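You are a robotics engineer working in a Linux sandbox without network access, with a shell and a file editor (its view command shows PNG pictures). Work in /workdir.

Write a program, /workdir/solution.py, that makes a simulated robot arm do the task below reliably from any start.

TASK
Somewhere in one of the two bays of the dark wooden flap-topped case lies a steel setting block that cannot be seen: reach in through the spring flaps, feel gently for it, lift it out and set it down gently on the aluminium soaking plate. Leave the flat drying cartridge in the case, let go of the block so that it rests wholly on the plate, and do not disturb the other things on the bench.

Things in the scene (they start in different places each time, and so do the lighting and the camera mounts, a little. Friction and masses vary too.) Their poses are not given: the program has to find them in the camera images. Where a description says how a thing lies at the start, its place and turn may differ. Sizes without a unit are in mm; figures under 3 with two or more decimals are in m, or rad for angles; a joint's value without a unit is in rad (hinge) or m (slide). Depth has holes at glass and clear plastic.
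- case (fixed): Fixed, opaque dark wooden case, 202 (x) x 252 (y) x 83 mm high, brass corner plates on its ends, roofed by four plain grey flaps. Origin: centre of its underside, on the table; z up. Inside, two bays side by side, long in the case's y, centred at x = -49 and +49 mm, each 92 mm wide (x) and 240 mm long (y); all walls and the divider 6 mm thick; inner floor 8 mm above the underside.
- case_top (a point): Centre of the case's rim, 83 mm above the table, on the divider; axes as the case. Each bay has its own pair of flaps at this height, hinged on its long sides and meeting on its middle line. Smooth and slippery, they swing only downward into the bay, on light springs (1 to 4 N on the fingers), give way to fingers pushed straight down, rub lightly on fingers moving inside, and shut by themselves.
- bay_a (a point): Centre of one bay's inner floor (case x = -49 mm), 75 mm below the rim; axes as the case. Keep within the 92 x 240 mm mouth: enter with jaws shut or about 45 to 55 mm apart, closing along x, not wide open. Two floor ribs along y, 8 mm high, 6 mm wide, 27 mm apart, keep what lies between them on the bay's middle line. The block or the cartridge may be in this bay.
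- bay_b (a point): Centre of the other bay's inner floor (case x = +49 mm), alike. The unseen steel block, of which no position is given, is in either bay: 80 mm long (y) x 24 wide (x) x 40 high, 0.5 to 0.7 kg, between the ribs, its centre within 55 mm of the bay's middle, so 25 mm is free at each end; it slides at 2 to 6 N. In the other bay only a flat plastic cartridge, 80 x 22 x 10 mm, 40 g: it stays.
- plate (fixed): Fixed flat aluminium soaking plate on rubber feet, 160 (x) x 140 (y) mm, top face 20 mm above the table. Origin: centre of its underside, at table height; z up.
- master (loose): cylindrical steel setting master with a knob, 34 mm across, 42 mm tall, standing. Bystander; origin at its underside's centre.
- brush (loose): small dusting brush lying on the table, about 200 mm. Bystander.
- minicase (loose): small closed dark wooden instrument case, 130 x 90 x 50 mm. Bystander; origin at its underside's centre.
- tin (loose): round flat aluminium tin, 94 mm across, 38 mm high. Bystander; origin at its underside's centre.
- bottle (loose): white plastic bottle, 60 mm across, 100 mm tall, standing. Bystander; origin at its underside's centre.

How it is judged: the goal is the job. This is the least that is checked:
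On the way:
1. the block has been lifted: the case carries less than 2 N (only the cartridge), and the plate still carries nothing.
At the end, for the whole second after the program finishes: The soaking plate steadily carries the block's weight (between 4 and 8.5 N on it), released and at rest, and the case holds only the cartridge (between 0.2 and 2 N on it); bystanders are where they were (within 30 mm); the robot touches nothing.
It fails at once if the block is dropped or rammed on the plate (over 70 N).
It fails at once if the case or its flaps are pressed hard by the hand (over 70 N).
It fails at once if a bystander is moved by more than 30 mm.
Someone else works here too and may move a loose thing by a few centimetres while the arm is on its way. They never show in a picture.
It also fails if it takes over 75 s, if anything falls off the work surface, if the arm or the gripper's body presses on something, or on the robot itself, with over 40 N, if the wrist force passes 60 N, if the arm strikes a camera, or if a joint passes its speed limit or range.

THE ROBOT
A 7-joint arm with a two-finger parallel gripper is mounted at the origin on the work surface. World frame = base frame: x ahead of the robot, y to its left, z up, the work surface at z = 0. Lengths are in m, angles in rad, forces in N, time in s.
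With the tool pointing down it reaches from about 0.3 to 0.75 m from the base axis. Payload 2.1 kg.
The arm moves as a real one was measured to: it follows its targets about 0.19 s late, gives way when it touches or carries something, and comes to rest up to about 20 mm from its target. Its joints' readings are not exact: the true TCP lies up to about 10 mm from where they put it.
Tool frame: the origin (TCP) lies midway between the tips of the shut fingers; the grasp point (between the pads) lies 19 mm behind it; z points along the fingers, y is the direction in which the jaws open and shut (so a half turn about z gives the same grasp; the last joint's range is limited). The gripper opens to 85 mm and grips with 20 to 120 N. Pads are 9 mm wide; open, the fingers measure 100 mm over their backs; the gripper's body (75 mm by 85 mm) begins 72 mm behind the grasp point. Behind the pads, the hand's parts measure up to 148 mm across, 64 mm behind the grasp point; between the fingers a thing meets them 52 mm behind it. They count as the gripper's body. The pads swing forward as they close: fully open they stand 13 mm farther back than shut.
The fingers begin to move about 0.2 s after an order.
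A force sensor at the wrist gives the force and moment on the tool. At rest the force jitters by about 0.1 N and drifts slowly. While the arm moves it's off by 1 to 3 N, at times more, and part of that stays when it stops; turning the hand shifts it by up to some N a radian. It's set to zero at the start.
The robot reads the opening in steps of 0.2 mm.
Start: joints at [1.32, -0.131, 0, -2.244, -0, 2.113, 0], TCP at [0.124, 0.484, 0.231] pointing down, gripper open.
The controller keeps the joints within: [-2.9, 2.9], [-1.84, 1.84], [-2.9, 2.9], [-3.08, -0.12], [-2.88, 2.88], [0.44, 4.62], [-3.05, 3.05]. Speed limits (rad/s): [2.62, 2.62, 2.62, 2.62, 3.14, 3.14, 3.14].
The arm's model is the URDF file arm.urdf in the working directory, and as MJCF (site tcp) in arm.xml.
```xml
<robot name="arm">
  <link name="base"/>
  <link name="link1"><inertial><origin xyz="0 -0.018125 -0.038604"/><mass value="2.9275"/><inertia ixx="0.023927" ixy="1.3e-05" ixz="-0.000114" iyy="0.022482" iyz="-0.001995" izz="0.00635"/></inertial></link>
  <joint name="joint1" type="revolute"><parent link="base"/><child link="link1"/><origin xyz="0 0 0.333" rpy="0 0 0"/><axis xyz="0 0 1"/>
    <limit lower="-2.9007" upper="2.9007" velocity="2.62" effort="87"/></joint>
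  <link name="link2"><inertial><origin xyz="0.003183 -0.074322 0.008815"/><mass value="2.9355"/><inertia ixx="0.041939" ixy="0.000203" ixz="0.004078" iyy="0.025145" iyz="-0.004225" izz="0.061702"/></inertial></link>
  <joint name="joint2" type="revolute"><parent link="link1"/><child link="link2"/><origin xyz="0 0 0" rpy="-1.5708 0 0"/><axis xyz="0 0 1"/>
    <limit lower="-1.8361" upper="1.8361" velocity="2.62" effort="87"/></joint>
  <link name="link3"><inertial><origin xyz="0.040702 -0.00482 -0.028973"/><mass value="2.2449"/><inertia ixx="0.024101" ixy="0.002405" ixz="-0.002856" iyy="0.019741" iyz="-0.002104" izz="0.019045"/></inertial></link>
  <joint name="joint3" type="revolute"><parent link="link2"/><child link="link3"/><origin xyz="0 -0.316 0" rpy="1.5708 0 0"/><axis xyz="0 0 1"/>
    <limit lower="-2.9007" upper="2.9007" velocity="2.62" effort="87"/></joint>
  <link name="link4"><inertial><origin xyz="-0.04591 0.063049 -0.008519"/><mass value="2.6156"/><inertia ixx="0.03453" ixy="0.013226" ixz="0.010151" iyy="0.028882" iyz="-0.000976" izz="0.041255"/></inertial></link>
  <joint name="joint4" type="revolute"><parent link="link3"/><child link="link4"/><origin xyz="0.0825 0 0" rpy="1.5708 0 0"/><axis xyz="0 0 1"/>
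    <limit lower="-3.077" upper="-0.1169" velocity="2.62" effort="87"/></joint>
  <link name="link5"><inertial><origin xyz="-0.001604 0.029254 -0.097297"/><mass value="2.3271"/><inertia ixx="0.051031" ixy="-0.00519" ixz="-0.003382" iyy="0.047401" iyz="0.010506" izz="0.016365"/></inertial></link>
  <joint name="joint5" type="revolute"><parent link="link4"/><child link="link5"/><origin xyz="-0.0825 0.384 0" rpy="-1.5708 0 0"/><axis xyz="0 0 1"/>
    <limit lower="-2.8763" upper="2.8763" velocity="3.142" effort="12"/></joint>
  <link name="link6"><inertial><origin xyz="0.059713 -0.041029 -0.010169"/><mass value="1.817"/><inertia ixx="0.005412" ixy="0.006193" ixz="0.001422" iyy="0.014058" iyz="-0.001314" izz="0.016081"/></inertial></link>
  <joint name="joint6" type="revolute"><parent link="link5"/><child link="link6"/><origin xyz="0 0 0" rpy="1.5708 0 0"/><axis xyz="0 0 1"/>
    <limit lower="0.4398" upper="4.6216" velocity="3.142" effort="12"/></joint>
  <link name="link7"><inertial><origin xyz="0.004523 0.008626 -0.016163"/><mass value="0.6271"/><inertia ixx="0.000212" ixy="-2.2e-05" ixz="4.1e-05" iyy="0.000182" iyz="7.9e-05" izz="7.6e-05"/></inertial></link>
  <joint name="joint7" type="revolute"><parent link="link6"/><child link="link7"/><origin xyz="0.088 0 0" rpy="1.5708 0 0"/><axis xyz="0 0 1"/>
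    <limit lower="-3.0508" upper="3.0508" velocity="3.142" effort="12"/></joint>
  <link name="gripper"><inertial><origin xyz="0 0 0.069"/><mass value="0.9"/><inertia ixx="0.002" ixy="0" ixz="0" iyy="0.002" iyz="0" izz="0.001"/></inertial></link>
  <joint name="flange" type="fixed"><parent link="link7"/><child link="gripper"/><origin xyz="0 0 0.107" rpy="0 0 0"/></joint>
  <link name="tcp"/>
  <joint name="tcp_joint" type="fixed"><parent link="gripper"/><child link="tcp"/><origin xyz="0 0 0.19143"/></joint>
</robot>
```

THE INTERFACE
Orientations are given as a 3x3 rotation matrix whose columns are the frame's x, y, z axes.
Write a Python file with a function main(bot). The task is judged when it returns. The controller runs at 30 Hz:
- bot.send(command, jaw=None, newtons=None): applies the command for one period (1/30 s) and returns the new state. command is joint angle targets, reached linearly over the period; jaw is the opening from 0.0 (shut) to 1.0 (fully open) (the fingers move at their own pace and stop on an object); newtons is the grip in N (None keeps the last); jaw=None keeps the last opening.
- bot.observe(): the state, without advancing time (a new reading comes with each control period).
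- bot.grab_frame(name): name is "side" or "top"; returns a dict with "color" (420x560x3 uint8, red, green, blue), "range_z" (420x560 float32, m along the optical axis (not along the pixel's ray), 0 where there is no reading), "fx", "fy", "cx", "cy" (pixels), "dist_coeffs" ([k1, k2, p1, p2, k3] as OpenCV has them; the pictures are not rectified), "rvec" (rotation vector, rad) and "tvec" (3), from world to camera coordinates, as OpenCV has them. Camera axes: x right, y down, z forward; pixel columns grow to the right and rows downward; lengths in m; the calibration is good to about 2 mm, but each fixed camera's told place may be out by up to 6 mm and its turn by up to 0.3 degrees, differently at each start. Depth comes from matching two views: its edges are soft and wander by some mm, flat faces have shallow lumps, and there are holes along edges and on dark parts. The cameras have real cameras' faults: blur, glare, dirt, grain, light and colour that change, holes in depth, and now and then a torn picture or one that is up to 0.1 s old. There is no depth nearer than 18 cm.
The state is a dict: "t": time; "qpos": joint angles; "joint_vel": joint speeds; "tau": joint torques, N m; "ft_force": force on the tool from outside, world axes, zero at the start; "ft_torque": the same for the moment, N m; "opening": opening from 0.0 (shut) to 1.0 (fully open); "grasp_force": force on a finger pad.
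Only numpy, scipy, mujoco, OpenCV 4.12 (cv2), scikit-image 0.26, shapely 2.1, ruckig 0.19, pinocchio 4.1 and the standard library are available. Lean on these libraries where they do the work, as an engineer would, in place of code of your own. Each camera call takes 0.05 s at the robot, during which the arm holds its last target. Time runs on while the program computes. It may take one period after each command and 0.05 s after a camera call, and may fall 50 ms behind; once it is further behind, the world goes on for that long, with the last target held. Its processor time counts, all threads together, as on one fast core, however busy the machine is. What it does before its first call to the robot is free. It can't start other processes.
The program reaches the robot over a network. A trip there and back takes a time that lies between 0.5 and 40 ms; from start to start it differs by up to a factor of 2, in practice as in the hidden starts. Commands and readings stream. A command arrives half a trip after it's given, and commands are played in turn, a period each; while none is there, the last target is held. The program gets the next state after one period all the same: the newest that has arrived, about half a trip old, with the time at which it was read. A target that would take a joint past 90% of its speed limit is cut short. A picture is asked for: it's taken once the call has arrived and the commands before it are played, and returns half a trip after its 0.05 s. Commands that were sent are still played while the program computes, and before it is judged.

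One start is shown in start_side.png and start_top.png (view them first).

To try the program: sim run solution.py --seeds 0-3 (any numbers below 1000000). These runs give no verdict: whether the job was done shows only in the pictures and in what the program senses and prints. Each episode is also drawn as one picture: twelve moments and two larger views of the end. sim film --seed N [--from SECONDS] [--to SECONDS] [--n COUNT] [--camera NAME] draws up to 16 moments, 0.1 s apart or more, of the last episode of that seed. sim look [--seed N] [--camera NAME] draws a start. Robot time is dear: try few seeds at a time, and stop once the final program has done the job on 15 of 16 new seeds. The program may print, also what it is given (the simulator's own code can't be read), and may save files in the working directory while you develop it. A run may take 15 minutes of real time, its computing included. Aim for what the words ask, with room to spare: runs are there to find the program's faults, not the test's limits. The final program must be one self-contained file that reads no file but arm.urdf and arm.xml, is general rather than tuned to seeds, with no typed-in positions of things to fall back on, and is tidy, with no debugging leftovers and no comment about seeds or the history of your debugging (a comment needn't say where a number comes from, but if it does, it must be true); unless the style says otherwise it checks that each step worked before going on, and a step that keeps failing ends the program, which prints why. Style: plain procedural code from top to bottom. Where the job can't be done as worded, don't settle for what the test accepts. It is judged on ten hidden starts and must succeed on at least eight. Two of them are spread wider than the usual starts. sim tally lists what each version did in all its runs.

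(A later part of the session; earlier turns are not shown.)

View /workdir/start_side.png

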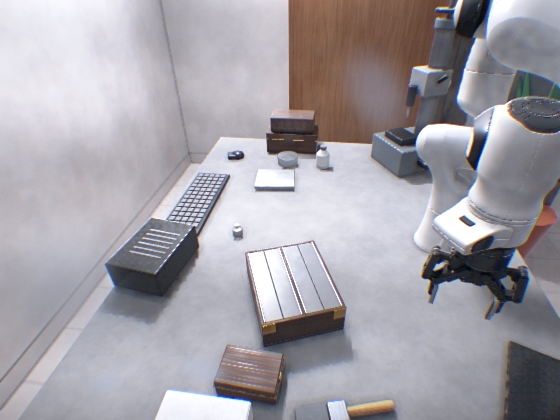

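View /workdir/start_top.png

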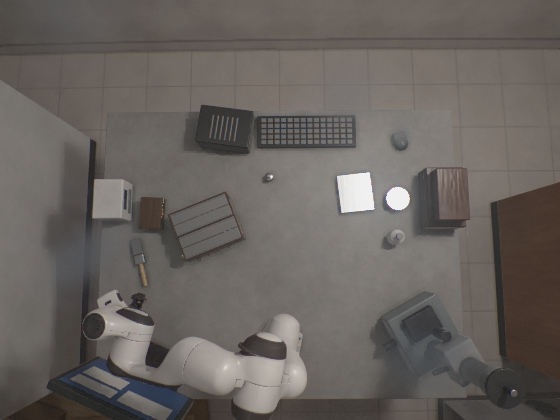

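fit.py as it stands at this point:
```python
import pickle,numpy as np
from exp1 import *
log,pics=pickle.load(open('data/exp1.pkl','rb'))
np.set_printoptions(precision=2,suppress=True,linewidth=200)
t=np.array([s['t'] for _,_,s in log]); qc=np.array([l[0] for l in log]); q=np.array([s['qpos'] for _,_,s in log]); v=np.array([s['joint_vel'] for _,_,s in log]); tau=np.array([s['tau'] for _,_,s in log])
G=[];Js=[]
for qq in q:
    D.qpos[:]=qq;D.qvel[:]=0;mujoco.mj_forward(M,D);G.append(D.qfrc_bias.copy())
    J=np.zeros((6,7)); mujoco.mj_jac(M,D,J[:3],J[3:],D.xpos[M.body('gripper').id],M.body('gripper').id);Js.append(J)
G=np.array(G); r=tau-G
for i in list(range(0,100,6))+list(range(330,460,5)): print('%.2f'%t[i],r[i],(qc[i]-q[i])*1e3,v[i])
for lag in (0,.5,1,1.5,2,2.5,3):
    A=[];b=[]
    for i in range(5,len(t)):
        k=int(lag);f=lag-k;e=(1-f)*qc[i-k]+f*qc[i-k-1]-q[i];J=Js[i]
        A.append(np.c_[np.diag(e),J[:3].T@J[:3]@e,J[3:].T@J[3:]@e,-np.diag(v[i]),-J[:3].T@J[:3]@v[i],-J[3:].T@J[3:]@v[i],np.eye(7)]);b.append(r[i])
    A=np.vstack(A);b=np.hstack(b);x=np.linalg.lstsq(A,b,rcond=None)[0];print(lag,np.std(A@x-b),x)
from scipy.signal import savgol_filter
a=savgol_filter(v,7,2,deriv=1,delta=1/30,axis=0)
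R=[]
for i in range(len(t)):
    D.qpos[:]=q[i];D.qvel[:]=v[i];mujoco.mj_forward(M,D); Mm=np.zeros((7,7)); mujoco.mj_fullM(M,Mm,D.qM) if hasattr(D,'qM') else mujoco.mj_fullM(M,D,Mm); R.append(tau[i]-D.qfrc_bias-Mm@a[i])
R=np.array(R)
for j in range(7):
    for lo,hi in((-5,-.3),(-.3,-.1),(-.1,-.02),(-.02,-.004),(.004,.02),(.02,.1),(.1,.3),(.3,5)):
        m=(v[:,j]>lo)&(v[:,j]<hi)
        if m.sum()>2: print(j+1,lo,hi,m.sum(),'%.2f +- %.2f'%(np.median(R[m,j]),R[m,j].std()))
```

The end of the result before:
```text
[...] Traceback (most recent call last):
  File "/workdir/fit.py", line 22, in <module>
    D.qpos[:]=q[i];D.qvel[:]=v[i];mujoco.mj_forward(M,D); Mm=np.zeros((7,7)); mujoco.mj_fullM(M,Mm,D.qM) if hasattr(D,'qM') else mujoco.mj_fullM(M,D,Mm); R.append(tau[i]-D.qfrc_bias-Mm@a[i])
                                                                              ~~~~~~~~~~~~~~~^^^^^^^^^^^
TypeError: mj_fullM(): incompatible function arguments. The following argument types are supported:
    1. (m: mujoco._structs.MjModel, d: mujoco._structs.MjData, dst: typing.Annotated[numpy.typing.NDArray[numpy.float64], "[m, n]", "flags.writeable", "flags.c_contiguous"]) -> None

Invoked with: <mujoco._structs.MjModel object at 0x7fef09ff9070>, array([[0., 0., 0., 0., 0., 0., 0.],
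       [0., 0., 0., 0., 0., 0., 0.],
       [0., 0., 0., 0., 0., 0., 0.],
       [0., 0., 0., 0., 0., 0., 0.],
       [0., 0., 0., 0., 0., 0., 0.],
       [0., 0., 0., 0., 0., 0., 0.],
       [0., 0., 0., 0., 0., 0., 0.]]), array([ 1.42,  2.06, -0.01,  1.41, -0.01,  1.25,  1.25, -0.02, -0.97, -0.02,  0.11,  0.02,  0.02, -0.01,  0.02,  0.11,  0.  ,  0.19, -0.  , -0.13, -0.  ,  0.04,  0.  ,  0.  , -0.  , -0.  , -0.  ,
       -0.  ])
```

```bash
cd /workdir; sed -i "s/mujoco.mj_fullM(M,Mm,D.qM) if hasattr(D,'qM') else //; /^for i in list(range(0,100/d" fit.py; python3 fit.py | tail -n +15
```

```text
1 -0.3 -0.1 49 -0.32 +- 0.14
1 -0.1 -0.02 20 -0.39 +- 0.16
1 -0.02 -0.004 6 -0.38 +- 0.13
1 0.004 0.02 17 0.87 +- 0.03
1 0.02 0.1 35 0.82 +- 0.04
2 -5 -0.3 13 -3.16 +- 0.06
2 -0.3 -0.1 33 -2.96 +- 0.26
2 -0.1 -0.02 90 -2.58 +- 0.15
2 -0.02 -0.004 23 -2.61 +- 0.12
2 0.004 0.02 57 -0.60 +- 0.09
2 0.02 0.1 112 -0.61 +- 0.08
2 0.1 0.3 18 -0.64 +- 0.22
2 0.3 5 25 -0.43 +- 0.11
3 -0.02 -0.004 25 -0.22 +- 0.04
3 0.004 0.02 10 0.99 +- 0.03
4 -5 -0.3 43 0.63 +- 0.10
4 -0.3 -0.1 12 0.35 +- 0.12
4 -0.1 -0.02 102 0.30 +- 0.06
4 -0.02 -0.004 36 0.27 +- 0.06
4 0.004 0.02 44 1.82 +- 0.08
4 0.02 0.1 88 1.75 +- 0.09
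4 0.1 0.3 9 1.98 +- 0.12
4 0.3 5 40 1.72 +- 0.11
6 -5 -0.3 32 -0.76 +- 0.01
6 -0.3 -0.1 38 -0.73 +- 0.02
6 -0.1 -0.02 30 -0.74 +- 0.03
6 -0.02 -0.004 29 -0.72 +- 0.02
6 0.004 0.02 29 0.71 +- 0.01
6 0.02 0.1 58 0.71 +- 0.01
6 0.1 0.3 49 0.71 +- 0.01
6 0.3 5 30 0.71 +- 0.01
7 -5 -0.3 71 -0.33 +- 0.02
7 -0.3 -0.1 30 -0.33 +- 0.01
7 -0.1 -0.02 15 -0.32 +- 0.01
7 -0.02 -0.004 12 -0.33 +- 0.01
7 0.004 0.02 18 0.32 +- 0.01
7 0.02 0.1 28 0.33 +- 0.01
```

```bash
cd /workdir; cat > solution.py <<'E'
"""Feel for the steel block in the flap-topped case and set it on the soaking plate.

The cameras give the case and the plate. Everything inside the case is done by touch:
the bay's walls give its middle line, and light taps from above give the block's
bay, its height and one of its ends. Units are m, rad, N and s.
"""
from collections import deque
from types import SimpleNamespace

import cv2
import mujoco
import numpy as np
import ruckig
from scipy.optimize import least_squares, minimize
from scipy.spatial.transform import Rotation
from scipy.special import expit

# The things
CASE_SIZE, RIM_Z = (0.202, 0.252), 0.083
BAY_X = 0.049
PLATE_SIZE, PLATE_Z = (0.160, 0.140), 0.020
BLOCK_LENGTH, BLOCK_WIDTH, BLOCK_HEIGHT = 0.080, 0.024, 0.040
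BLOCK_TOP_Z = 0.048
BLOCK_WEIGHT = (3.5, 8.5)

# The hand
FULL_OPENING = 0.085
ENTRY_OPENING = 0.046
PAD_WIDTH = 0.009
GRIP_DEPTH = 0.020          # fingertips below the block's top; the knuckles stay above the rim
LIGHT_GRIP, FIRM_GRIP = 20, 100

# The arm: stiffness and joint friction, estimated from its torque readings
JOINT_STIFFNESS = np.array([40, 30, 50, 25, 35, 25, 10.0])
FLANGE_STIFFNESS = np.array([400, 400, 400, 15, 15, 15.0])
JOINT_FRICTION = np.array([0.6, 1.0, 0.6, 0.73, 0.6, 0.72, 0.33])
PERIOD = 1 / 30
LAG_PERIODS = 6
TRIM_RATE = 2.5
MOVING_JOINTS = [0, 1, 3, 4, 5, 6]

# Heights, speeds and forces of the job
TRAVEL_Z = 0.20
ABOVE_FLAPS_Z = RIM_Z + 0.020
IN_MOUTH_Z = RIM_Z - 0.020
TAP_FLOOR_Z = BLOCK_TOP_Z - 0.016
TAP_Y = 0.030               # a block anywhere in its range lies under +TAP_Y or -TAP_Y
TRAVEL_SPEED, BAY_SPEED, TOUCH_SPEED, SET_DOWN_SPEED = 0.35, 0.07, 0.03, 0.015
TOUCH_FORCE, BLOCKED_FORCE = 5.0, 20.0

GRID = 0.004
GRID_X, GRID_Y = np.meshgrid(np.arange(0.1, 0.95, GRID), np.arange(-0.75, 0.75, GRID))
UP = np.array([0.0, 0.0, 1.0])

MODEL = mujoco.MjModel.from_xml_path("arm.xml")
DATA = mujoco.MjData(MODEL)


class StepFailed(Exception):
    """A step did not work, and the job cannot go on."""


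# ---------------------------------------------------------------- seeing

def take_view(bot, name, count=5):
    """Height above the table for each pixel, and the camera, levelled on the table."""
    frames = [bot.grab_frame(name) for _ in range(count)]
    frame = frames[0]
    matrix = np.array([[frame["fx"], 0, frame["cx"]], [0, frame["fy"], frame["cy"]], [0, 0, 1]])
    depths = np.sort([f["range_z"] for f in frames], axis=0)
    holes = (depths == 0).sum(axis=0)
    depth = np.take_along_axis(depths, (count - 1 + holes[None]) // 2, axis=0)[0]
    depth = np.where(depth > 0, depth, np.nan)

    pixels = np.indices(depth.shape, dtype=np.float32)[::-1].reshape(2, -1).T
    rays = cv2.undistortPoints(pixels[:, None].copy(), matrix, frame["dist_coeffs"])[:, 0]
    to_world = Rotation.from_rotvec(frame["rvec"]).inv()
    centre = -to_world.apply(frame["tvec"])
    seen = np.c_[rays, np.ones(len(rays))] * depth.reshape(-1, 1)

    x, y, z = (to_world.apply(seen[::17]) + centre).T
    table = (abs(z) < 0.03) & (x > 0.15) & (x < 0.8) & (abs(y) < 0.6)
    if table.sum() < 200:
        return None
    terms = np.c_[x - centre[0], y - centre[1], np.ones(len(x))][table]
    slope_x, slope_y, level = least_squares(
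        lambda c: terms @ c - z[table], [0, 0, np.median(z[table])], loss="cauchy", f_scale=0.003).x
    to_world = Rotation.from_rotvec([-slope_y, slope_x, 0]) * to_world
    centre[2] -= level

    height = (to_world.apply(seen)[:, 2] + centre[2]).reshape(depth.shape).astype(np.float32)
    return SimpleNamespace(height=height, matrix=matrix, distortion=frame["dist_coeffs"],
                           rvec=to_world.inv().as_rotvec(), tvec=-to_world.inv().apply(centre))


def surface_map(view, z, tolerance):
    """Plan of the bench: +1 where a surface is seen at height z, -1 where not, 0 if unknown."""
    points = np.stack([GRID_X, GRID_Y, np.full_like(GRID_X, z)], axis=-1).reshape(-1, 3)
    pixels = cv2.projectPoints(points, view.rvec, view.tvec, view.matrix, view.distortion)[0]
    pixels = pixels.reshape(*GRID_X.shape, 2).astype(np.float32)
    height = cv2.remap(view.height, pixels, None, cv2.INTER_LINEAR, borderValue=np.nan)
    return np.nan_to_num(np.tanh((tolerance - abs(height - z)) / 0.003)).astype(np.float32)


def edge_distance(dx, dy, yaw, size):
    """Distance outside a rectangle's outline, negative inside it."""
    c, s = np.cos(yaw), np.sin(yaw)
    return np.maximum(abs(c * dx + s * dy) - size[0] / 2, abs(c * dy - s * dx) - size[1] / 2)


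def fit_rectangle(surface, size):
    """Centre and yaw of the free-standing rectangle of this size in the plan, or None."""
    border = 0.02
    reach = int((np.hypot(*size) / 2 + 2 * border) / GRID)
    dx, dy = np.meshgrid(*2 * [np.arange(-reach, reach + 1) * GRID])
    best_score, guess = -np.inf, None
    for yaw in np.arange(-np.pi / 2, np.pi / 2, np.pi / 24):
        distance = edge_distance(dx, dy, yaw, size)
        inside, around = distance < 0, (distance >= 0) & (distance < border)
        kernel = (inside / inside.sum() - around / around.sum()) / 2
        scores = cv2.filter2D(surface, -1, kernel.astype(np.float32), borderType=cv2.BORDER_CONSTANT)
        cell = scores.argmax()
        if scores.flat[cell] > best_score:
            best_score, guess = scores.flat[cell], np.array([GRID_X.flat[cell], GRID_Y.flat[cell], yaw])
    if best_score < 0.75:
        return None

    near = abs(edge_distance(GRID_X - guess[0], GRID_Y - guess[1], guess[2], size)) < 2 * border
    x, y, values = GRID_X[near], GRID_Y[near], surface[near]
    pose = minimize(lambda p: -values @ expit(-edge_distance(x - p[0], y - p[1], p[2], size) / GRID),
                    guess, method="Nelder-Mead",
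                    options={"initial_simplex": np.vstack([guess, guess + np.diag([GRID, GRID, 0.05])]),
                             "xatol": 2e-4, "fatol": 0.01}).x
    return SimpleNamespace(centre=np.array([pose[0], pose[1], 0.0]), yaw=pose[2])


def find_case_and_plate(bot):
    case = plate = None
    for name in ("top", "top", "side"):
        view = take_view(bot, name)
        if view:
            case = case or fit_rectangle(surface_map(view, RIM_Z, 0.015), CASE_SIZE)
            plate = plate or fit_rectangle(surface_map(view, PLATE_Z, 0.010), PLATE_SIZE)
        if case and plate:
            return case, plate
    raise StepFailed("the cameras do not show the " + ("plate" if case else "case"))


# ---------------------------------------------------------------- moving

def tool_pose(q):
    DATA.qpos[:] = q
    mujoco.mj_kinematics(MODEL, DATA)
    mujoco.mj_comPos(MODEL, DATA)
    return DATA.site_xpos[0].copy(), DATA.site_xmat[0].reshape(3, 3).copy()


def jacobian(point):
    """Jacobian of a point of the hand, at the joints last given to tool_pose."""
    rows = np.zeros((6, 7))
    mujoco.mj_jac(MODEL, DATA, rows[:3], rows[3:], point, MODEL.body("gripper").id)
    return rows


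def heading(yaw):
    return np.array([np.cos(yaw), np.sin(yaw), 0.0])


def joints_for(position, yaw, q):
    """Joints near q that point the tool down at position, its jaws moving along yaw."""
    wanted = np.c_[np.cross(heading(yaw), -UP), heading(yaw), -UP]
    q = q.copy()
    for _ in range(20):
        at, axes = tool_pose(q)
        error = np.r_[position - at, cv2.Rodrigues(wanted @ axes.T)[0].ravel()]
        if abs(error).max() < 2e-5:
            break
        q[MOVING_JOINTS] += np.linalg.solve(jacobian(at)[:, MOVING_JOINTS], error)
    if abs(error).max() > 1e-3 or (q < MODEL.jnt_range[:, 0]).any() or (q > MODEL.jnt_range[:, 1]).any():
        raise StepFailed(f"{position.round(3)} is out of the arm's reach")
    return q


def easiest_yaw(position, yaw):
    """Of the two equal grasps, the one nearer the middle of the last joint's range."""
    middle = np.arctan2(position[1], position[0]) - np.pi / 2
    return middle + (yaw - middle + np.pi / 2) % np.pi - np.pi / 2


def start_arm(bot):
    state = bot.observe()
    q = np.array(state["qpos"])
    position, axes = tool_pose(q)
    return SimpleNamespace(bot=bot, state=state, q=q, target=position, position=position,
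                           yaw=np.arctan2(axes[1, 1], axes[0, 1]), trim=np.zeros(7),
                           past=deque([q] * LAG_PERIODS, LAG_PERIODS),
                           forces=deque([state["ft_force"]], 3), force=np.zeros(3),
                           opening=FULL_OPENING, grip=LIGHT_GRIP)


def step(arm, target, yaw):
    """One period toward the target, making up for the arm's friction and sag."""
    q = joints_for(target, yaw, arm.q)
    flange = jacobian(DATA.body("gripper").xpos)
    stiffness = np.diag(JOINT_STIFFNESS) + flange.T * FLANGE_STIFFNESS @ flange
    speed = (q - arm.q) / PERIOD
    error = arm.past[0] - arm.state["qpos"]
    arm.trim += TRIM_RATE * PERIOD * error.clip(-0.02, 0.02) / (1 + (speed @ speed) / 0.3 ** 2)
    friction = 0.8 * JOINT_FRICTION * np.tanh((speed + 2 * error) / 0.012)
    command = q + arm.trim + np.linalg.solve(stiffness, friction)

    arm.state = arm.bot.send(command, jaw=arm.opening / FULL_OPENING, newtons=arm.grip)
    arm.q, arm.target, arm.yaw = q, target, yaw
    arm.past.append(q)
    arm.position = tool_pose(arm.state["qpos"])[0]
    arm.forces.append(arm.state["ft_force"])
    arm.force = np.mean(arm.forces, axis=0)


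def rest(arm, seconds):
    """Hold still; returns the mean force over the second half of the time."""
    forces = []
    for _ in range(round(seconds / PERIOD)):
        step(arm, arm.target, arm.yaw)
        forces.append(arm.state["ft_force"])
    return np.mean(forces[len(forces) // 2:], axis=0)


def line(start, end, speed):
    """Points, a period apart, of a smooth straight move in (x, y, z, yaw)."""
    request, path = ruckig.InputParameter(4), ruckig.Trajectory(4)
    request.current_position, request.target_position = list(start), list(end)
    request.max_velocity = [speed] * 3 + [1.2]
    request.max_acceleration = [0.6] * 3 + [2.5]
    request.max_jerk = [6.0] * 3 + [20.0]
    request.synchronization = ruckig.Synchronization.Phase
    ruckig.Ruckig(4).calculate(request, path)
    times = np.arange(PERIOD, path.duration + PERIOD, PERIOD)
    return [np.array(path.at_time(min(t, path.duration))[0]) for t in times]


def move_until(arm, goal, speed, felt, yaw=None, settle=0.3):
    """Move straight to goal. If felt(force) comes true first, stop there and return True."""
    goal = np.r_[goal, arm.yaw if yaw is None else yaw]
    points = line(np.r_[arm.target, arm.yaw], goal, speed) + [goal] * round(settle / PERIOD)
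    trims = deque([arm.trim.copy()], 2 * LAG_PERIODS)
    for point in points:
        step(arm, point[:3], point[3])
        trims.append(arm.trim.copy())
        if felt(arm.force):
            way = goal[:3] - points[0][:3]
            way /= np.linalg.norm(way) + 1e-9
            arm.target = arm.target + way * (way @ (arm.position - arm.target))
            arm.q = joints_for(arm.target, arm.yaw, arm.q)
            arm.past.extend([arm.q] * LAG_PERIODS)
            arm.trim = trims[0]
            return True
    return False


def move(arm, goal, speed, yaw=None, settle=0.3):
    """Move straight to goal where nothing should be in the way."""
    if move_until(arm, goal, speed, lambda force: np.linalg.norm(force) > BLOCKED_FORCE, yaw, settle):
        raise StepFailed(f"the hand was blocked at {arm.position.round(3)}")


def touch(arm, goal, speed=TOUCH_SPEED, force=TOUCH_FORCE):
    """Move toward goal until something pushes back; returns where that was, or None."""
    way = (goal - arm.target) / np.linalg.norm(goal - arm.target)
    before = arm.force
    felt = move_until(arm, goal, speed,
                      lambda now: way @ (before - now) > force or np.linalg.norm(now) > BLOCKED_FORCE)
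    return arm.position if felt else None


def set_jaws(arm, opening, grip=LIGHT_GRIP):
    """Order an opening and wait until the fingers stop; returns the opening they reach."""
    arm.opening, arm.grip = opening, grip
    rest(arm, 0.3)
    for _ in range(20):
        before = arm.state["opening"]
        rest(arm, 0.1)
        if abs(arm.state["opening"] - before) < 0.004:
            break
    return arm.state["opening"] * FULL_OPENING


def at_height(position, z):
    return np.array([position[0], position[1], z])


# ---------------------------------------------------------------- the job

def enter_bay(arm, spot, across):
    """Dip the parted fingers through the flaps; returns the spot, moved onto the bay's middle line."""
    arm.opening = ENTRY_OPENING
    for shift in (0.0, 0.010, -0.010):
        start = spot + shift * across
        move(arm, at_height(start, ABOVE_FLAPS_Z), TRAVEL_SPEED, settle=0.5)
        stop = touch(arm, at_height(start, IN_MOUTH_Z), force=2 * TOUCH_FORCE)
        if stop is None:
            break
        move(arm, at_height(start, ABOVE_FLAPS_Z), BAY_SPEED, settle=0)
    else:
        raise StepFailed("the fingers do not get through the flaps")

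    walls = []
    for side in (1, -1):
        walls.append(touch(arm, at_height(start + side * 0.04 * across, IN_MOUTH_Z)))
        if walls[-1] is None:
            raise StepFailed("the bay's wall is not where it should be")
        move(arm, arm.target - side * 0.010 * across, BAY_SPEED)
    middle = spot + across * (across @ (np.mean(walls, axis=0) - spot))
    print("walls", [across @ (w - spot) for w in walls])
    move(arm, at_height(middle, IN_MOUTH_Z), BAY_SPEED, settle=0)
    return middle


def tap(arm, spot, top):
    """Feel downward with shut fingers; returns the height at which they met the block, or None."""
    clear_z = IN_MOUTH_Z if top is None else top + 0.008
    floor_z = TAP_FLOOR_Z if top is None else top - 0.008
    move(arm, at_height(arm.target, clear_z), BAY_SPEED, settle=0.1)
    move(arm, at_height(spot, clear_z), BAY_SPEED)
    stop = touch(arm, at_height(spot, floor_z))
    print("tap", arm.state["t"], spot.round(4), stop)
    return None if stop is None else stop[2]


def feel_for_block(arm, middle, along):
    """The centre of the block's top, as the fingers feel it, or None if this bay has no block."""
    set_jaws(arm, 0.0)
    top, on_block, off_block = None, [], []
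    for y in (-TAP_Y, TAP_Y):
        height = tap(arm, middle + y * along, top)
        top = top or height
        (on_block if height else off_block).append(y)
    if top is None:
        return None
    if not off_block:
        return at_height(middle, top)

    on, off = on_block[0], off_block[0]
    for _ in range(2):
        y = (on + off) / 2
        on, off = (y, off) if tap(arm, middle + y * along, top) else (on, y)
    centre = (on + off) / 2 + np.sign(on - off) * (BLOCK_LENGTH + PAD_WIDTH) / 2
    return at_height(middle + centre * along, top)


def grasp_block(arm, block):
    """Straddle the block and grip it; returns whether it is between the pads."""
    move(arm, at_height(arm.target, block[2] + 0.008), BAY_SPEED, settle=0.1)
    move(arm, block + 0.008 * UP, BAY_SPEED, settle=0)
    set_jaws(arm, ENTRY_OPENING)
    stop = touch(arm, block - GRIP_DEPTH * UP, force=2 * TOUCH_FORCE)
    if stop is not None and stop[2] > block[2] - 0.7 * GRIP_DEPTH:
        return False
    if abs(set_jaws(arm, 0.0) - BLOCK_WIDTH) > 0.004:
        return False
    return holds_block(set_jaws(arm, 0.0, FIRM_GRIP))


def holds_block(opening):
    return abs(opening - BLOCK_WIDTH) < 0.004


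def main(bot):
    try:
        case, plate = find_case_and_plate(bot)
        print(case, plate)
        arm = start_arm(bot)
        across, along = heading(case.yaw), heading(case.yaw + np.pi / 2)
        arm.opening = ENTRY_OPENING
        move(arm, at_height(case.centre - BAY_X * across, TRAVEL_Z), TRAVEL_SPEED,
             easiest_yaw(case.centre, case.yaw), settle=0)
        centre = case.centre
        for side in (-1, 1):
            middle = enter_bay(arm, centre + side * BAY_X * across - TAP_Y * along, across) + TAP_Y * along
            centre = middle - side * BAY_X * across
            block = feel_for_block(arm, middle, along)
            if block is not None:
                break
            move(arm, at_height(arm.target, ABOVE_FLAPS_Z), BAY_SPEED)
        print("block", block)
        print(grasp_block(arm, block), arm.state["opening"] * 85)
        hold = arm.position[2] - (block[2] - BLOCK_HEIGHT)
        move(arm, at_height(arm.target, RIM_Z + hold + 0.02), 0.05, settle=0)
        move(arm, at_height(arm.target, TRAVEL_Z), TRAVEL_SPEED)
        print("weight", rest(arm, 0.5))
        move(arm, at_height(plate.centre, TRAVEL_Z), TRAVEL_SPEED, easiest_yaw(plate.centre, plate.yaw + np.pi / 2))
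        z = PLATE_Z + hold + block[2] - BLOCK_TOP_Z
        move(arm, at_height(plate.centre, z + 0.02), 0.15, settle=0.5)
        w = rest(arm, 0.4)
        print("weight", w)
        print("down", z, touch(arm, at_height(plate.centre, z - 0.025), SET_DOWN_SPEED, 6))
        print(rest(arm, 0.3))
        set_jaws(arm, ENTRY_OPENING)
        move(arm, at_height(plate.centre, z + 0.04), BAY_SPEED, settle=0)
        move(arm, at_height(plate.centre, TRAVEL_Z), TRAVEL_SPEED)
        print(rest(arm, 0.3))
    except StepFailed as reason:
        print("Stopped:", reason)
E
cat > surr.py <<'E'
import numpy as np, mujoco, glob, pickle, time, sys
import solution as S
np.set_printoptions(precision=1,suppress=True,linewidth=200)
class Bot:
    def __init__(s,fr=1.0,delay=.045):
        s.M=mujoco.MjModel.from_xml_path('arm.xml'); s.M.opt.timestep=1/600; s.M.opt.gravity[:]=0; s.M.dof_frictionloss[:]=S.JOINT_FRICTION*fr
        s.M.dof_solimp[:,:2]=.999; s.M.dof_solref[:,0]=.004
        s.D=mujoco.MjData(s.M); s.q0=np.array([1.32,-0.131,0,-2.244,0,2.113,0]); s.D.qpos[:]=s.q0; s.buf=[s.q0]*int(delay*600); s.last=s.q0; s.load=0; s.st=s.state(); s.log=[]
    def state(s): return dict(t=s.D.time,qpos=s.D.qpos.copy(),ft_force=np.zeros(3),opening=1)
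    def observe(s): return s.st
    def send(s,q,jaw=None,newtons=None):
        for i in range(20):
            s.buf.append(s.last+(q-s.last)*(i+1)/20); qc=s.buf.pop(0); M,D=s.M,s.D
            mujoco.mj_step1(M,D); J=np.zeros((6,7)); mujoco.mj_jacBody(M,D,J[:3],J[3:],M.body('gripper').id)
            K=np.diag(S.JOINT_STIFFNESS)+J.T*S.FLANGE_STIFFNESS@J; B=np.diag([4,6,5,5,3,2,1.])+J.T*np.array([37,37,37,2,2,2])@J
            D.qfrc_applied[:]=K@(qc-D.qpos)-B@D.qvel-np.array([.23,-1.6,.38,1.03,0,0,0])-J[2]*s.load
            mujoco.mj_step2(M,D)
        s.last=q; old=s.st; s.st=s.state(); return old
if __name__=='__main__':
    for fn in sorted(glob.glob('data/cap*')):
        o=pickle.load(open(fn,'rb'))
        class B:
            i=0
            def grab_frame(s,n): s.i+=1; return o[n][s.i%5]
        for n in ('top','side'):
            t=time.process_time(); v=S.take_view(B(),n)
            c=S.fit_rectangle(S.surface_map(v,S.RIM_Z,.015),S.CASE_SIZE); p=S.fit_rectangle(S.surface_map(v,S.PLATE_Z,.01),S.PLATE_SIZE)
            print(n,[(x.centre[:2]*1e3,round(float(np.degrees(x.yaw)),1)) if x else None for x in (c,p)],'%.2f'%(time.process_time()-t))
    for fr in (1,.75,1.3):
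        b=Bot(fr); a=S.start_arm(b); rec=[]; st=S.step
        def step(a,t,y):
            st(a,t,y); p,R=S.tool_pose(a.state['qpos']); pr,_=S.tool_pose(a.past[0]); rec.append(np.r_[p-pr,R[:2,2]]*1e3)
        S.step=step
        p=np.array([.52,.1,.2])
        for d,v in (([0,0,0],.35),([0,0,-.1],.35),([0,0,-.04],.03),([.015,0,0],.03),([-.03,0,0],.03),([.015,0,0],.07),([0,0,-.03],.03),([0,0,.03],.07),([0,.06,0],.07),([0,0,-.03],.03),([0,0,.1],.05)):
            p=p+d; rec.clear(); S.move(a,p,v,0.1); r=np.array(rec); print(fr,d,'max',abs(r).max(0),'end',r[-1])
        rec.clear(); S.rest(a,4); print('rest',abs(np.array(rec)).max(0),rec[-1])
        S.step=st
E
python3 surr.py
```

```text
top [(array([ 550., -134.]), 8.2), (array([569.4, 277.2]), -21.9)] 0.68
side [(array([ 548.1, -117.8]), 7.8), (array([566.5, 284.7]), -21.8)] 0.62
top [(array([563.5, 148. ]), -23.2), (array([ 644.5, -242.5]), 9.8)] 0.61
side [(array([560.6, 156.2]), -23.1), (array([ 641.8, -236.8]), 9.4)] 0.59
top [(array([ 593.6, -185.4]), 6.3), (array([604.2, 241.5]), -4.7)] 0.61
side [(array([ 601.6, -176.5]), 7.1), (array([611.2, 241.8]), -4.5)] 0.78
top [(array([560.4, 151.8]), -16.2), (array([ 464.9, -287.4]), -47.0)] 0.68
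side [(array([563.1, 162.1]), -16.5), None] 0.64
top [(array([ 502.4, -213.4]), -18.4), (array([484.3, 184. ]), -0.7)] 0.67
side [None, (array([483. , 186.8]), -1.0)] 0.64
top [(array([515.3,  79.3]), -6.5), (array([ 502.4, -203.6]), -11.8)] 0.65
side [(array([512.6,  93. ]), -6.9), (array([ 498.2, -200.5]), -10.9)] 0.61
top [(array([486.8, 314.3]), 17.4), (array([ 522.5, -245.9]), -28.0)] 0.66
side [(array([489.4, 319.8]), 18.2), None] 0.60
top [(array([513.4, -97.1]), 7.2), (array([533.2, 319. ]), 11.1)] 0.69
side [(array([520.2, -77.7]), 6.8), (array([539.2, 330.6]), 10.5)] 0.63
1 [0, 0, 0] max [ 9.6 11.   7.2  7.6 13.9] end [ 2.5  0.8 -4.9 -1.9 -0.4]
1 [0, 0, -0.1] max [ 2.3  2.2 11.8 11.7  2.4] end [-0.8  0.9 -4.6 -7.1 -1.5]
1 [0, 0, -0.04] max [1.7 0.8 4.4 5.4 1.2] end [-0.5 -0.3  0.1 -2.7 -0.7]
1 [0.015, 0, 0] max [3.1 1.5 0.7 8.8 1.4] end [ 1.9  0.1 -0.7  6.4  1. ]
1 [-0.03, 0, 0] max [4.6 0.8 2.2 8.  1.1] end [-1.4 -0.7 -0.2 -4.2 -0.5]
1 [0.015, 0, 0] max [ 5.7  2.2  3.1 11.1  2.5] end [0.  2.1 0.9 8.4 2. ]
1 [0, 0, -0.03] max [1.4 1.9 1.6 7.3 1.8] end [-0.5 -0.  -0.3 -3.2 -0.5]
1 [0, 0, 0.03] max [2.7 0.5 6.4 7.7 1.6] end [2.7 0.5 4.7 7.7 1.6]
1 [0, 0.06, 0] max [2.7 4.9 4.6 7.6 1.5] end [-0.5  1.3  0.1  1.5  0.5]
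1 [0, 0, -0.03] max [2.  1.2 1.2 5.7 1.9] end [-0.7 -0.3 -0.2 -2.8 -1. ]
1 [0, 0, 0.1] max [2.7 0.7 4.9 5.1 1.4] end [0.8 0.1 1.1 4.6 1.4]
rest [0.8 0.2 1.1 4.6 1.4] [-0.4 -0.2 -0.1  0.1 -0. ]
0.75 [0, 0, 0] max [ 7.6 10.5  7.   6.2  9.4] end [ 2.   1.5 -3.6 -3.3 -0.6]
0.75 [0, 0, -0.1] max [ 2.7  3.4  9.7 11.1  2.2] end [-0.9  0.3 -4.1 -4.4 -0.9]
0.75 [0, 0, -0.04] max [1.5 0.6 4.2 5.6 1.1] end [-0.5 -0.1  0.1 -2.8 -0.6]
0.75 [0.015, 0, 0] max [1.7 1.1 0.2 4.4 0.8] end [ 1.2  0.2 -0.2  3.8  0.7]
0.75 [-0.03, 0, 0] max [2.5 0.6 1.  3.5 0.6] end [-0.6 -0.6 -0.1 -2.3 -0.5]
0.75 [0.015, 0, 0] max [4.8 1.3 1.9 5.7 1.1] end [1.3 1.3 0.1 4.2 0.8]
0.75 [0, 0, -0.03] max [1.5 1.2 1.2 3.6 0.7] end [-0.8 -0.  -0.3 -3.5 -0.7]
0.75 [0, 0, 0.03] max [1.5 0.4 4.4 7.3 1.4] end [1.3 0.3 4.  6.5 1.2]
0.75 [0, 0.06, 0] max [1.1 4.6 3.6 5.8 1.1] end [-0.5  1.2  0.2  1.3  0.7]
0.75 [0, 0, -0.03] max [0.6 1.  1.1 2.7 0.7] end [-0.6 -0.3 -0.1 -2.7 -0.6]
0.75 [0, 0, 0.1] max [0.9 0.3 3.3 4.5 1.5] end [0.8 0.1 1.1 4.5 1.5]
rest [0.8 0.2 1.1 4.5 1.5] [-0.1  0.   0.   0.3  0.2]
1.3 [0, 0, 0] max [11.9 11.7  7.  11.1 19.2] end [ 2.3 -0.3 -5.4 -0.8 -0.1]
1.3 [0, 0, -0.1] max [ 2.9  1.1 13.4 13.9  2.9] end [ -0.9   0.3  -5.7 -10.8  -2.3]
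1.3 [0, 0, -0.04] max [2.3 0.9 5.  9.7 2.1] end [-0.5  0.3 -0.1 -2.9 -0.9]
1.3 [0.015, 0, 0] max [4.7 1.7 1.  9.6 1.4] end [ 2.5  0.2 -1.   9.6  1.4]
1.3 [-0.03, 0, 0] max [ 7.6  1.6  4.1 11.8  1.8] end [-2.2 -0.9  0.3 -5.3 -0.6]
1.3 [0.015, 0, 0] max [ 7.9  2.1  4.2 11.1  2.7] end [-2.1  2.1  2.4 10.1  2.5]
1.3 [0, 0, -0.03] max [2.9 2.2 1.8 9.5 2.4] end [-1.  -0.1 -0.4 -3.5 -0.6]
1.3 [0, 0, 0.03] max [ 5.6  1.   8.2 12.   2.3] end [ 4.6  0.8  3.7 10.2  2. ]
1.3 [0, 0.06, 0] max [4.4 5.7 3.7 9.6 1.9] end [-0.1  1.3 -0.1  1.8  0.6]
1.3 [0, 0, -0.03] max [ 4.1  1.3  1.3 13.1  4. ] end [-0.8 -0.2 -0.5 -3.8 -1.2]
1.3 [0, 0, 0.1] max [ 5.   1.5  6.5 12.5  3.8] end [0.8 0.2 1.2 4.5 1.4]
rest [0.8 0.2 1.2 4.5 1.4] [-0.5 -0.2 -0.1 -0.3 -0.1]
```

```bash
cd /workdir; cat > tune.py <<'E'
from surr import *
from collections import deque
from multiprocessing import Pool
import itertools
def run(P):
    lag,ki,share,k,v0,bff,mff=P
    S.LAG_PERIODS=lag; out=[]
    for fr,delay in ((1,.035),(.8,.06),(1.25,.045)):
        b=Bot(fr,delay); a=S.start_arm(b); a.speed=np.zeros(7); rec=[]
        def step(arm,target,yaw):
            q=S.joints_for(target,yaw,arm.q); J=S.jacobian(S.DATA.body('gripper').xpos)
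            K=np.diag(S.JOINT_STIFFNESS)+J.T*S.FLANGE_STIFFNESS@J; B=np.diag([4,6,5,5,3,2,1.])+J.T*np.array([37,37,37,2,2,2])@J
            v=(q-arm.q)*30; e=arm.past[0]-arm.state['qpos']
            mujoco.mj_forward(S.MODEL,S.DATA); Ma=np.zeros(7); mujoco.mj_mulM(S.MODEL,S.DATA,Ma,(v-arm.speed)*30); arm.speed=v
            arm.trim+=ki/30*e.clip(-.02,.02)/(1+v@v/.09)
            c=q+arm.trim+np.linalg.solve(K,share*S.JOINT_FRICTION*np.tanh((v+k*e)/v0)+bff*B@v+mff*Ma)
            arm.state=b.send(c); arm.q,arm.target,arm.yaw=q,target,yaw; arm.past.append(q)
            p,R=S.tool_pose(a.state['qpos']); pr,_=S.tool_pose(a.past[0]); rec.append(np.r_[p-pr,R[:2,2]]*1e3)
        S.step=step; p=np.array([.52,.1,.2]); mx=[];en=[]
        for d,v in (([0,0,0],.35),([0,0,-.1],.35),([0,0,-.04],.03),([.015,0,0],.03),([-.03,0,0],.03),([.015,0,0],.07),([0,0,-.03],.03),([0,0,.03],.07),([0,.06,0],.07),([0,0,-.03],.03),([0,0,.1],.05)):
            p=p+d; rec.clear(); S.move(a,p,v,0.1); r=np.array(rec); d=np.array(d)+1e-9; d/=np.linalg.norm(d)
            mx.append(np.linalg.norm(r[:,:3]-np.outer(r[:,:3]@d,d),axis=1).max()); en.append(np.linalg.norm(r[-1,:3]))
        rec.clear(); S.rest(a,2)
        out.append([np.mean(mx[2:]),np.mean(en[1:]),abs(np.array(rec)[30:,:3]).max()])
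    return np.array(out)
Ps=[(6,2.5,.8,2,.012,0,0)]+[(lag,ki,sh,k,v0,bf,mf) for lag,bf,mf in((7,0,0),(4,1,0),(5,.5,0),(4,1,.7)) for ki in (1.5,2.5) for sh in (.8,1) for k,v0 in((1,.012),(2,.012),(4,.02))]
with Pool(4) as p: R=p.map(run,Ps)
print(Ps[0],R[0].ravel())
for P,r in sorted(zip(Ps,R),key=lambda x:x[1].sum())[:20]: print(P,r.ravel())
E
python3 tune.py
```

```text
(6, 2.5, 0.8, 2, 0.012, 0, 0) [2.7 1.7 0.4 2.  2.4 0.2 3.9 2.5 0.9]
(4, 1.5, 1, 2, 0.012, 1, 0.7) [1.3 0.9 0.3 1.5 1.  0.5 1.8 1.  0.3]
(4, 1.5, 1, 4, 0.02, 1, 0.7) [1.3 0.9 0.5 1.5 1.  0.3 1.8 1.  0.3]
(4, 2.5, 1, 2, 0.012, 1, 0.7) [1.5 1.  0.2 1.7 1.2 0.2 2.2 1.  0.3]
(4, 2.5, 1, 4, 0.02, 1, 0.7) [1.5 1.  0.3 1.7 1.3 0.2 2.3 0.9 0.3]
(4, 1.5, 1, 1, 0.012, 1, 0.7) [1.3 0.9 0.4 1.5 1.1 0.4 2.2 1.4 0.3]
(4, 2.5, 0.8, 4, 0.02, 1, 0.7) [1.6 0.8 0.2 1.4 1.1 0.3 2.8 0.7 0.4]
(4, 2.5, 0.8, 2, 0.012, 1, 0.7) [1.6 0.8 0.2 1.4 1.1 0.3 2.7 0.9 0.4]
(4, 2.5, 1, 1, 0.012, 1, 0.7) [1.5 0.9 0.2 1.7 1.1 0.2 2.3 1.2 0.3]
(4, 1.5, 0.8, 4, 0.02, 1, 0.7) [1.6 0.9 0.7 1.2 1.  0.3 2.7 1.2 0.7]
(5, 2.5, 1, 2, 0.012, 0.5, 0) [1.5 0.9 0.3 1.7 1.3 0.3 2.7 1.5 0.4]
(4, 2.5, 0.8, 1, 0.012, 1, 0.7) [1.7 0.9 0.2 1.7 1.3 0.2 3.  1.3 0.4]
(4, 1.5, 0.8, 2, 0.012, 1, 0.7) [1.6 0.9 0.6 1.2 1.  0.4 2.9 1.4 0.7]
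(5, 2.5, 1, 4, 0.02, 0.5, 0) [1.5 1.  0.4 1.7 1.2 0.2 2.7 1.5 0.5]
(5, 2.5, 1, 1, 0.012, 0.5, 0) [1.4 0.9 0.4 1.8 1.4 0.2 2.8 1.6 0.8]
(4, 1.5, 0.8, 1, 0.012, 1, 0.7) [1.7 1.  0.6 1.2 1.1 0.4 3.1 1.7 0.7]
(5, 1.5, 1, 4, 0.02, 0.5, 0) [1.4 1.  0.9 1.5 1.2 0.2 2.5 1.7 1.3]
(5, 1.5, 1, 2, 0.012, 0.5, 0) [1.3 0.9 0.8 1.5 1.3 0.3 2.7 1.7 1.4]
(4, 1.5, 1, 4, 0.02, 1, 0) [1.6 1.3 0.2 1.9 1.1 1.  2.3 1.6 0.8]
(7, 2.5, 1, 4, 0.02, 0, 0) [1.9 1.5 0.5 1.6 1.2 0.4 2.8 1.7 0.7]
(5, 1.5, 1, 1, 0.012, 0.5, 0) [1.3 1.  0.8 1.6 1.5 0.4 2.9 1.8 1.3]
```

```bash
cd /workdir; python3 - <<'E'
s=open('solution.py').read()
s=s.replace('''# The arm: stiffness and joint friction, estimated from its torque readings
''','''# The arm: rough stiffness, damping and joint friction, for feed-forward
''').replace('''JOINT_FRICTION =''','''JOINT_DAMPING = np.array([4, 6, 5, 5, 3, 2, 1.0])
FLANGE_DAMPING = np.array([37, 37, 37, 2, 2, 2.0])
JOINT_FRICTION =''').replace("LAG_PERIODS = 6","LAG_PERIODS = 4").replace("TRIM_RATE = 2.5","TRIM_RATE = 2.0")
a=s.index("def step("); b=s.index("    arm.past.append(q)")
s=s[:a]+'''def step(arm, target, yaw):
    """One period toward the target, making up for the arm's lag, friction and sag."""
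    q = joints_for(target, yaw, arm.q)
    speed = (q - arm.q) / PERIOD
    error = arm.past[0] - arm.state["qpos"]
    flange = jacobian(DATA.body("gripper").xpos)
    stiffness = np.diag(JOINT_STIFFNESS) + flange.T * FLANGE_STIFFNESS @ flange
    damping = np.diag(JOINT_DAMPING) + flange.T * FLANGE_DAMPING @ flange
    inertial = np.zeros(7)
    mujoco.mj_forward(MODEL, DATA)
    mujoco.mj_mulM(MODEL, DATA, inertial, (speed - arm.speed) / PERIOD)
    torque = 0.7 * inertial + damping @ speed + 0.9 * JOINT_FRICTION * np.tanh((speed + 2 * error) / 0.012)
    arm.trim += TRIM_RATE * PERIOD * error.clip(-0.02, 0.02) / (1 + (speed @ speed) / 0.3 ** 2)
    command = q + arm.trim + np.linalg.solve(stiffness, torque)

    arm.state = arm.bot.send(command, jaw=arm.opening / FULL_OPENING, newtons=arm.grip)
    arm.q, arm.speed, arm.target, arm.yaw = q, speed, target, yaw
'''+s[b:]
s=s.replace("trim=np.zeros(7),","speed=np.zeros(7), trim=np.zeros(7),").replace("            arm.trim = trims[0]","            arm.speed, arm.trim = np.zeros(7), trims[0]").replace("2 * LAG_PERIODS)","3 * LAG_PERIODS)")
open('solution.py','w').write(s)
E
cat > mkdev.sh <<'E'
cat solution.py > dev.py
cat >> dev.py <<'F'

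import pickle as _p, sys as _s
_log=[]; _step=step; _main=main
def step(arm,target,yaw):
    _step(arm,target,yaw)
    f=_s._getframe(1); names=[]
    while f and f.f_code.co_name!='main': names.append(f.f_code.co_name); f=f.f_back
    _log.append(dict(arm.state,target=target.copy(),pos=arm.position.copy(),yaw=yaw,where='/'.join(names[::-1][:2]),R=tool_pose(arm.state['qpos'])[1]))
def main(bot):
    try: _main(bot)
    finally:
        n='data/log_%d.pkl'%(abs(_log[-1]['pos'][0]*1e6)%1e6); _p.dump(_log,open(n,'wb')); print(n)
F
E
cat > plot.py <<'E'
import pickle,sys,numpy as np,cv2
L=pickle.load(open(sys.argv[1],'rb')); t0=float(sys.argv[2]) if len(sys.argv)>2 else 0; t1=float(sys.argv[3]) if len(sys.argv)>3 else 99
yaw=[l['yaw'] for l in L if 'enter' in l['where']][0]; c,s=np.cos(yaw),np.sin(yaw); R=np.array([[c,s,0],[-s,c,0],[0,0,1]])
o=[l['target'] for l in L if 'enter' in l['where']][0]*[1,1,0]
L=[l for l in L if t0<=l['t']<=t1]; t=np.array([l['t'] for l in L]); g=lambda k:np.array([l[k] for l in L])
P=(g('pos')-o)@R.T*1e3; T=(g('target')-o)@R.T*1e3; F=g('ft_force')@R.T; M=g('ft_torque')@R.T
W,H=1800,210; cols=[(0,0,255),(0,160,0),(255,0,0),(0,0,0)]
def panel(name,Y,lo,hi,st,cs=cols):
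    im=np.full((H,W,3),255,np.uint8); X=((t-t[0])/(t[-1]-t[0])*(W-50)+40)
    f=lambda y:(H-5-(y-lo)/(hi-lo)*(H-10))
    for v in np.arange(lo,hi+1e-9,st): cv2.line(im,(40,int(f(v))),(W,int(f(v))),(220,)*3); cv2.putText(im,'%g'%round(v,2),(0,int(f(v))+4),0,.38,(0,0,0))
    for v in range(int(t[0])+1,int(t[-1])+1): x=int(np.interp(v,t,X)); cv2.line(im,(x,0),(x,H),(230,)*3); cv2.putText(im,str(v),(x,H-2),0,.35,(0,0,0))
    for y,cc in zip(Y,cs): cv2.polylines(im,[np.c_[X,f(y).clip(-50,H+50)].astype(np.int32)],False,cc,1,cv2.LINE_AA)
    cv2.putText(im,name,(50,15),0,.5,(0,0,0)); return im
E=P-np.roll(T,4,0)
cv2.imwrite('p.png',np.vstack([panel('z, opening',[P[:,2],T[:,2],g('opening')*85],0,130,10),panel('x y',[P[:,0],P[:,1]],-120,120,20),panel('err',E.T,-10,10,2),panel('F',F.T,-12,14,2),panel('M',M.T,-1.5,1.5,.25)]))
E
sh mkdev.sh; sim run dev.py --seeds 0
```

```text
seed 0: ran (37.22 s, 0.24 s of it while the program computed)
  peaks (forces smoothed over 0.04 s; joint_speed as a share of its limit): {'wrist_N': 10.37, 'joint_speed': 0.39}
  printed:
    namespace(centre=array([0.56293085, 0.14808862, 0.        ]), yaw=np.float64(-0.4060326993251745)) namespace(centre=array([ 0.64321977, -0.24232662,  0.        ]), yaw=np.float64(0.17249008970984864))
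    walls [np.float64(0.014122377790656523), np.float64(-0.009090599531804858)]
    tap 11.3333 [0.5084 0.1389 0.    ] None
    tap 14.0 [0.5321 0.194  0.    ] [0.53189485 0.19390055 0.05277575]
    tap 15.9333 [0.5202 0.1664 0.    ] [0.52132864 0.16624768 0.05265017]
    tap 18.1333 [0.5143 0.1527 0.    ] None
    block [0.53483994 0.20044006 0.05277575]
    False 19.41165105386417
    weight [-2.78300851e-02  2.66132803e-03 -5.57991414e+00]
    weight [ 0.55157525 -0.35339359 -5.88500788]
    down 0.044169170553526774 [ 0.64439365 -0.2425753   0.04527405]
    [ 0.27022584 -0.20018637 -3.9180821 ]
    [ 0.14543999 -0.41873936  0.11647902]
    data/log_641731.pkl
seed 0 drawn, picture: /workdir/pics/film_10_0.png
1 run
```

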